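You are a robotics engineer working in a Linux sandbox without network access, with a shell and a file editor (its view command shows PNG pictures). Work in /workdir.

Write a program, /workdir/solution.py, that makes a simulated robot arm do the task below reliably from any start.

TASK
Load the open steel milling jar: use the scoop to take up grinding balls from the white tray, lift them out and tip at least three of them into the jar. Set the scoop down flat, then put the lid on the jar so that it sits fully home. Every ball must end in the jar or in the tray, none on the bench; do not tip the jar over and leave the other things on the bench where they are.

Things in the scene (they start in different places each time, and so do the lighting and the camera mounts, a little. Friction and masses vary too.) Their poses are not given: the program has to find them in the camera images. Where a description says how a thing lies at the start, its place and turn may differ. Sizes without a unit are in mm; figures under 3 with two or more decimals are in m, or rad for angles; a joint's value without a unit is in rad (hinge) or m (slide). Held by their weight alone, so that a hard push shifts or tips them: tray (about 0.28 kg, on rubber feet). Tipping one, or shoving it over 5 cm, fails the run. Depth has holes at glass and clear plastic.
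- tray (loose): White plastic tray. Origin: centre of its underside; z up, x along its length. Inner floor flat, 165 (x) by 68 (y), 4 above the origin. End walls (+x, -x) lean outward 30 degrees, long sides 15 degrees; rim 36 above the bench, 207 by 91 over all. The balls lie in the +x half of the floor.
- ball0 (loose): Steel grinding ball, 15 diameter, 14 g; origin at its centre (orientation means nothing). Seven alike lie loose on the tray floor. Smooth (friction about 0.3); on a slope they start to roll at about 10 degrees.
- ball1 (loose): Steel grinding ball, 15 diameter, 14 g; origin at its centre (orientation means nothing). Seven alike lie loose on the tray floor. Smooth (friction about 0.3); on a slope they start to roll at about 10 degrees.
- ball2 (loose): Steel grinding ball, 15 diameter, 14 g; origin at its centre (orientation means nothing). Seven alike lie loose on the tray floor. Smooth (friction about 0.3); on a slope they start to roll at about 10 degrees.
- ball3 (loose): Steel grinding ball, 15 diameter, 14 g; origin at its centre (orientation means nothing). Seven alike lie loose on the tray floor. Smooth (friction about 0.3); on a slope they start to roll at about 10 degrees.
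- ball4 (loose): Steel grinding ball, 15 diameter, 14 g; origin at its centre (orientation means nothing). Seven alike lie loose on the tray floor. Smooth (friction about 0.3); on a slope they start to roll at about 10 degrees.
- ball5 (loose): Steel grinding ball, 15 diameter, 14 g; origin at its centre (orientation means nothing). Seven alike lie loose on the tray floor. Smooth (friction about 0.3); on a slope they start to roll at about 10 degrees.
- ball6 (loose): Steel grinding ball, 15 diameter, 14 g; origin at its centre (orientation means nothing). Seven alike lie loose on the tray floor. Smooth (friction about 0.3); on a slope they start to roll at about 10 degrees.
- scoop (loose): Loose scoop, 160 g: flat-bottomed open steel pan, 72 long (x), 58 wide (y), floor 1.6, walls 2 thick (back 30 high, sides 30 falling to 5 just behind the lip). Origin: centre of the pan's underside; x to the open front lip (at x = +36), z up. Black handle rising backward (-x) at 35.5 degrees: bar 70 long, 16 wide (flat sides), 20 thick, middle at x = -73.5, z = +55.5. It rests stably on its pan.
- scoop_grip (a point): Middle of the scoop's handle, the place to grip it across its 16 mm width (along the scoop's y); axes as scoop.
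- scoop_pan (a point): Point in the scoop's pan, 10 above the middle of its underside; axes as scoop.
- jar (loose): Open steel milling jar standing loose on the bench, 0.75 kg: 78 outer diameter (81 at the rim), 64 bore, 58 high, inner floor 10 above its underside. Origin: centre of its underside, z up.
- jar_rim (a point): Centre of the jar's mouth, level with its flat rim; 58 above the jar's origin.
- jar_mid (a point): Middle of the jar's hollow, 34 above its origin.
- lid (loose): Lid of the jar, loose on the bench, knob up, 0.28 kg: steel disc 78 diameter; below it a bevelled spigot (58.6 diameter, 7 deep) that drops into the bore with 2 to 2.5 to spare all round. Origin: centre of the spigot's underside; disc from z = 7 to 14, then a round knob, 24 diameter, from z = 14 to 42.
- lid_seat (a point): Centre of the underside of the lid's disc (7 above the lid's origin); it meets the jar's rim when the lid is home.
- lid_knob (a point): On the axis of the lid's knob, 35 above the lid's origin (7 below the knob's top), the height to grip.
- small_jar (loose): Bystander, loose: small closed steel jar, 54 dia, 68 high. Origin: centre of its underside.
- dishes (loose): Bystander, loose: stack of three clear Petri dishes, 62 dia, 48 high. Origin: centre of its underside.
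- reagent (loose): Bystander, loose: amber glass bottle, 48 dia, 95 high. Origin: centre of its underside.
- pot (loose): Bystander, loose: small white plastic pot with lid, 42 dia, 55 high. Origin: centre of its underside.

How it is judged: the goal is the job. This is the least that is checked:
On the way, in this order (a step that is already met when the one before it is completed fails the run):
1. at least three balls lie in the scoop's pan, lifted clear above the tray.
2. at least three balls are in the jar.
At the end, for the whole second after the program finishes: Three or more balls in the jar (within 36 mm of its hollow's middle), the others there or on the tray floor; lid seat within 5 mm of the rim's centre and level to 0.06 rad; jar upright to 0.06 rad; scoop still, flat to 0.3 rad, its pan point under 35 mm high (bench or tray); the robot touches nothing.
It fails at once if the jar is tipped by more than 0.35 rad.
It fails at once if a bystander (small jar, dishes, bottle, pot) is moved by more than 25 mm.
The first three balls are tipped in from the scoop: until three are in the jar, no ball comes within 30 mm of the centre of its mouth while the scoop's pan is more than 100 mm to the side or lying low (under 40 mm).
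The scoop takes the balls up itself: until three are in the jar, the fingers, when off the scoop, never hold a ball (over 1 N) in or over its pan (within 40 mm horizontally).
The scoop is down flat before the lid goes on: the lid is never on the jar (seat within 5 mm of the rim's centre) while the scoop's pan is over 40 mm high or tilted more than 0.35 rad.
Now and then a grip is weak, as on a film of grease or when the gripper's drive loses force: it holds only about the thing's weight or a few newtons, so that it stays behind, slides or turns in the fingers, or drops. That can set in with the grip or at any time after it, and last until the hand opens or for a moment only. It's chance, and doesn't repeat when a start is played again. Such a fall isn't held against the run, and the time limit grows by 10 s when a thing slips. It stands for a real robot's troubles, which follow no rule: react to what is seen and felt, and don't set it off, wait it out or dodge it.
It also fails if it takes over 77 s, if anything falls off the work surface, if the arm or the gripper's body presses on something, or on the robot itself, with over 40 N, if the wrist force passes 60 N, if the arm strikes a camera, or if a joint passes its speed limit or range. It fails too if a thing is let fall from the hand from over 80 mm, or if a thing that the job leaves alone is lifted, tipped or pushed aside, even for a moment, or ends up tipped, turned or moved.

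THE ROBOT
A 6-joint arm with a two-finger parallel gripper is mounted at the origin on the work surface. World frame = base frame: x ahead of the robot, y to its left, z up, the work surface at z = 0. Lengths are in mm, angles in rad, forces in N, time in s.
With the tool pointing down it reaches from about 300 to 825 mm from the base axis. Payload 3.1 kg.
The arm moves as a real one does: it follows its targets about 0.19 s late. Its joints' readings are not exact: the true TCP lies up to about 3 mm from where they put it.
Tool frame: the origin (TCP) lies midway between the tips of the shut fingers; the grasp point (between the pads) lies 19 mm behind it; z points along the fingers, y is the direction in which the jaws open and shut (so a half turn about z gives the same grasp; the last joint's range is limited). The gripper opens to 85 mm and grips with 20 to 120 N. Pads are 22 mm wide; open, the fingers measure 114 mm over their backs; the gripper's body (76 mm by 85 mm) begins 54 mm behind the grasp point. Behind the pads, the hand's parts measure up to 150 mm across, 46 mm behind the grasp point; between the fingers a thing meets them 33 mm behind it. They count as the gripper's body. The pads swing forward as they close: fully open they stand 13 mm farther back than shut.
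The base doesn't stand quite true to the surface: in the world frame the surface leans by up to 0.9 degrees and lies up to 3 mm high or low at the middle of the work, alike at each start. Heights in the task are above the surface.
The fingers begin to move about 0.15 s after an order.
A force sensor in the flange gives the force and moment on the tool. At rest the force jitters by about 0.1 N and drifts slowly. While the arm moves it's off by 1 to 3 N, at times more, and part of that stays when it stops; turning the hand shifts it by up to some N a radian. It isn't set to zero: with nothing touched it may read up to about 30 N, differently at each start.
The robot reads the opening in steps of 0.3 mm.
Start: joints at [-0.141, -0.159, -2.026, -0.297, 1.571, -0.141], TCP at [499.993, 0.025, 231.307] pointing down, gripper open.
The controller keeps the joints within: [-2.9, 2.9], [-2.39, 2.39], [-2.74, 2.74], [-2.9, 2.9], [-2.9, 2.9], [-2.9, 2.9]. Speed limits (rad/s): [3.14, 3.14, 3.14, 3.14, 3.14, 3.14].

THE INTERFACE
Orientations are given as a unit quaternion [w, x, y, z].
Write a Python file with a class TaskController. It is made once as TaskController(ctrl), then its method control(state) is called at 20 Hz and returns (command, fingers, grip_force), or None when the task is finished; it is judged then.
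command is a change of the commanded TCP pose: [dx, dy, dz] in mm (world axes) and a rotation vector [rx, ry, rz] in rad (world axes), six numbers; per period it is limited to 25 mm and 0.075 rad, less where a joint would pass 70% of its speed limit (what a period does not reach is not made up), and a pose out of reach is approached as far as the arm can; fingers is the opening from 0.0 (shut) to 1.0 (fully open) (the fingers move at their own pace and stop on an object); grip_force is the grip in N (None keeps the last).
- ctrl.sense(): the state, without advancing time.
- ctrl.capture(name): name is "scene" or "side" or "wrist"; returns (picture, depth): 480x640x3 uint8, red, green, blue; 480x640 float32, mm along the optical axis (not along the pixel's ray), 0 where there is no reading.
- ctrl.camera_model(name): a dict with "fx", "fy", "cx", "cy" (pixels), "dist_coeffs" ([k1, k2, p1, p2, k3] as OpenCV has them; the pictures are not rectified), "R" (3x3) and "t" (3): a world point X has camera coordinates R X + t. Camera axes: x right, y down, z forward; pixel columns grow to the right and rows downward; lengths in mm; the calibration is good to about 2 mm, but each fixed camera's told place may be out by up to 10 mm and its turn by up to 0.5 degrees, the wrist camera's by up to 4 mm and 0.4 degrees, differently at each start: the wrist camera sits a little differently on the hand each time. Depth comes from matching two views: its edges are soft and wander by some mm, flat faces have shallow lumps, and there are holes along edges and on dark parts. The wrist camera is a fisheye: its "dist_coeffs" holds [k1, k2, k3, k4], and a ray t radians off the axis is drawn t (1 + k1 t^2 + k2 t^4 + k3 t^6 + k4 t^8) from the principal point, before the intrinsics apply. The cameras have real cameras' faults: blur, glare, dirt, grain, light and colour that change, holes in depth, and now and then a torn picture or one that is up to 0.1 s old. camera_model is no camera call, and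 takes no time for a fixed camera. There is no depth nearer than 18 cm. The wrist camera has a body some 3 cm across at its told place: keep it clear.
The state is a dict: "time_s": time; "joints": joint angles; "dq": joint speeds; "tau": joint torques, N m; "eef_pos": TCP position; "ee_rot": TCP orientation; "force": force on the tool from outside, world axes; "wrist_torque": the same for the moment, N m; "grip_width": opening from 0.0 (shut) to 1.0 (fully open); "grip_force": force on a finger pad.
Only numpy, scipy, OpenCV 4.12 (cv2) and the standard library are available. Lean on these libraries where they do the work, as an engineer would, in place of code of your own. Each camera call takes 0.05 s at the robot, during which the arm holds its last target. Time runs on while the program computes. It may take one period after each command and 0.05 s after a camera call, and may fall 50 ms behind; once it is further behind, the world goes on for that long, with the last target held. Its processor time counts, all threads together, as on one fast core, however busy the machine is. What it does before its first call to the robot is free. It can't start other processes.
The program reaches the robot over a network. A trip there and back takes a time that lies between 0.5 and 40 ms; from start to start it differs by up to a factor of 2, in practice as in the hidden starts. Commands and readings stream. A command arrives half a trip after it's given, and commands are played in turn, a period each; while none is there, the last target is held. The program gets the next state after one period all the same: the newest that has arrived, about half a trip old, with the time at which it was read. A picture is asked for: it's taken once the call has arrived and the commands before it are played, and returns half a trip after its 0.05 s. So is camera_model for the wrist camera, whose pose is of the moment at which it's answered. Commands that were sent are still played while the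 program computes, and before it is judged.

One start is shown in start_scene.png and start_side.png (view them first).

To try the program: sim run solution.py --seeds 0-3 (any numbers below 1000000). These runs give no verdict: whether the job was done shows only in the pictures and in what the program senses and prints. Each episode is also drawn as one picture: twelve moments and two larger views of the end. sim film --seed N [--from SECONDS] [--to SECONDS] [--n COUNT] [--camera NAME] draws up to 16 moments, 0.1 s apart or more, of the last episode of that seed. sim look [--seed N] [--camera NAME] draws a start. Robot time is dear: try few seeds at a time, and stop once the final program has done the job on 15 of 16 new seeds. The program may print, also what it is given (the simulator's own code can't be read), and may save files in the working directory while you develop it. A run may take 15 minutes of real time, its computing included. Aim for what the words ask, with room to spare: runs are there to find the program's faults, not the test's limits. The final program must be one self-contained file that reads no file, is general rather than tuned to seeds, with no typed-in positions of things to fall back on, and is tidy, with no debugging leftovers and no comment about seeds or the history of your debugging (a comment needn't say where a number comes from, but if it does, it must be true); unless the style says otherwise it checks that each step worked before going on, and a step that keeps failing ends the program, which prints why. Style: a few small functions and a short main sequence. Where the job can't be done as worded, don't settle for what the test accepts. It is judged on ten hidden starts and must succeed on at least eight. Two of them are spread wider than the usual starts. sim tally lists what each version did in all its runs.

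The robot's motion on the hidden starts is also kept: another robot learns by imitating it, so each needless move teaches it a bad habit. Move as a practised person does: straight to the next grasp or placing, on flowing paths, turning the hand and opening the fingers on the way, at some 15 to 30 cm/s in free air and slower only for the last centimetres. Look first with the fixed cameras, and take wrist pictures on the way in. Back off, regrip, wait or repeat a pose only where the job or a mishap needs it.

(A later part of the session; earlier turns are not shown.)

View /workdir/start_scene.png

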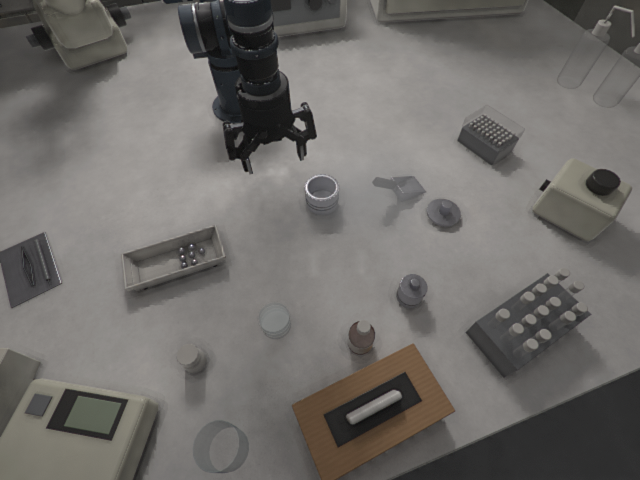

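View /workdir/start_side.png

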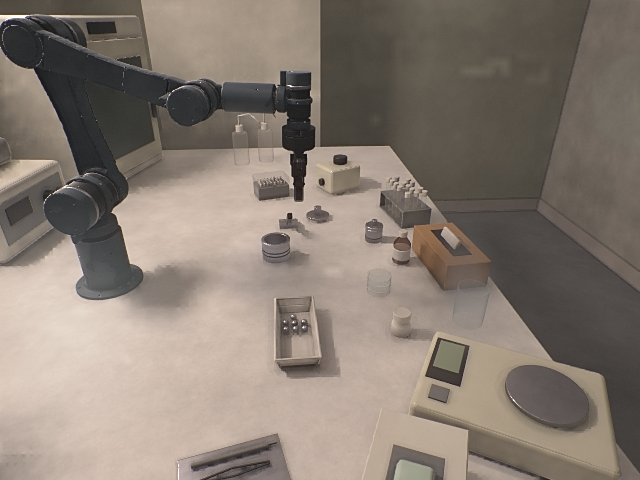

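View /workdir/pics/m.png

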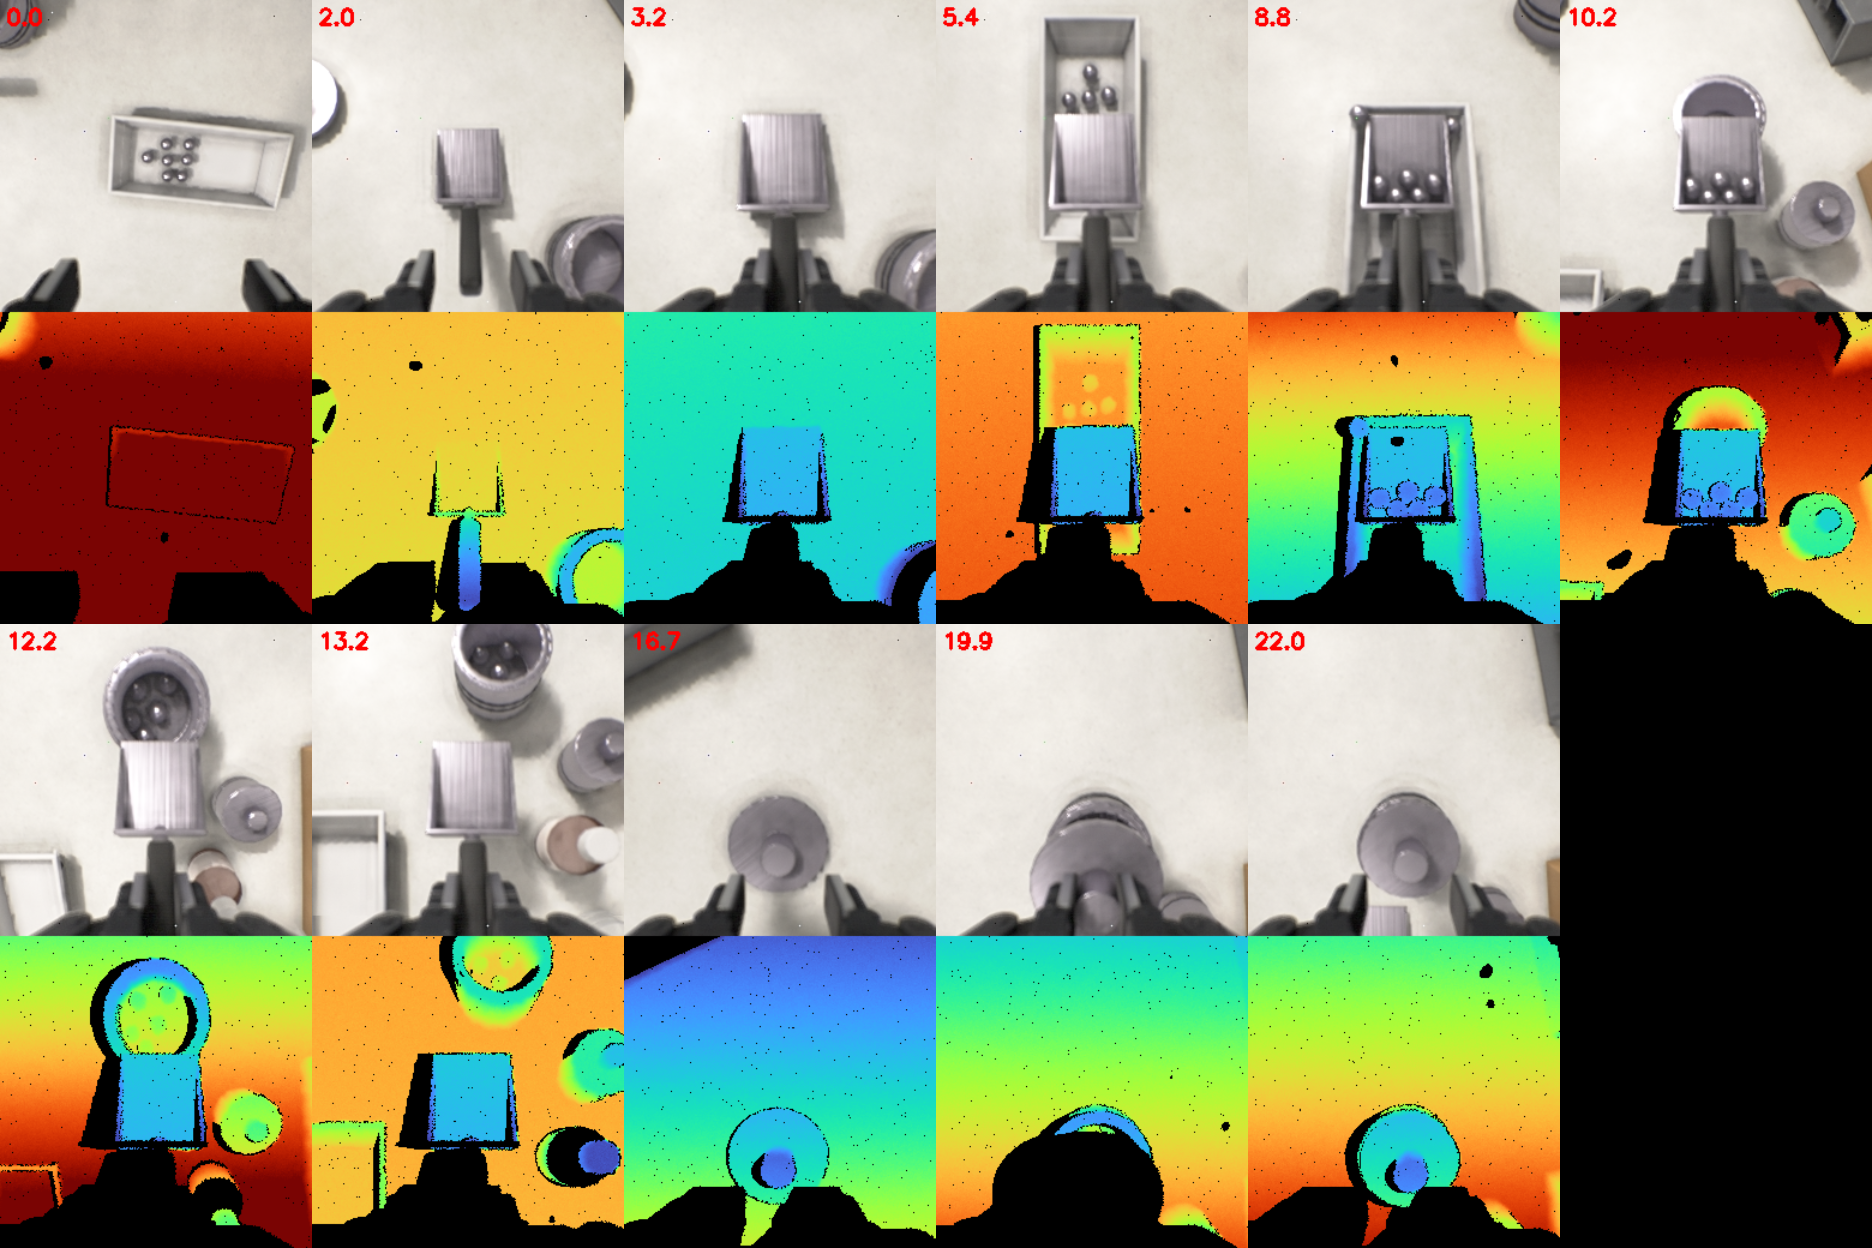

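```bash
cd /workdir; sim film --seed 5 --from 7.4 --to 9.6 --n 12 --camera wrist; cat > dev/t5.py <<'E'
import sys,pickle; sys.path.insert(0,'.')
import numpy as np, solution as S
class Fake:
    def camera_model(s,n): return s.m
    def capture(s,n): return s.r
for seed in sys.argv[1:]:
    log,pics,at=pickle.load(open(f'data/L{seed}.pkl','rb')); c=Fake(); r=S.Robot(c); B=None; o=[]
    for st,n,c.r,c.m in pics:
        if n!='wrist': continue
        r.state=st; v=r.look()
        if B is None: B=v.bench
        p=v.hand[:3,3]; o.append('%.1f:%.3f/%.1f'%(st['time_s'],np.linalg.norm(v.bench[:3,2]-B[:3,2]),S.local(B,p)[2]-S.local(v.bench,p)[2]))
    print(seed,' '.join(o))
E
python3 dev/t5.py 0 1 2 3 5
```

```text
picture: /workdir/pics/part_0_5.png
0 0.0:0.000/0.0 1.9:0.005/-2.1 3.2:0.005/-2.1 6.2:0.010/1.2 9.7:0.010/-0.5 11.1:0.008/-1.4 13.2:0.007/0.2 14.2:0.007/-0.5 17.3:0.005/-0.7 20.2:0.006/-0.4 22.3:0.006/-0.4
1 0.0:0.000/0.0 2.1:0.002/0.6 3.3:0.002/-0.3 6.4:0.006/-0.2 9.8:0.006/-1.2 12.0:0.003/-1.6 14.0:0.001/-0.3 15.0:0.004/-0.9 17.9:0.001/-0.0 20.5:0.002/-0.2 22.6:0.002/-0.3
2 0.0:0.000/0.0 2.4:0.007/0.8 3.6:0.008/0.2 4.8:0.008/-0.1 6.1:0.008/0.1 8.7:0.003/-1.4 12.2:0.003/-2.7 13.6:0.004/-1.5 15.6:0.005/0.7 16.6:0.004/-0.7 20.3:0.008/3.4 27.4:0.005/3.3 34.6:0.005/3.3 41.8:0.005/3.3 49.0:0.005/3.3 51.5:0.005/3.3 54.7:0.001/0.9 56.9:0.001/0.9
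3 0.0:0.000/0.0 1.9:0.001/-0.5 2.9:0.001/-0.7 5.8:0.007/0.1 9.0:0.006/-1.0 10.3:0.005/-0.9 12.5:0.003/-0.5 16.7:0.002/-1.0 19.1:0.001/-0.7 21.4:0.001/-0.6
5 0.0:0.000/0.0 2.0:0.003/1.9 3.2:0.003/1.0 5.4:0.001/0.3 8.8:0.001/1.1 10.2:0.002/0.6 12.2:0.003/-1.0 13.2:0.001/0.1 16.7:0.006/1.1 19.9:0.003/-0.5 22.0:0.004/-1.3
```

View /workdir/pics/part_0_5.png

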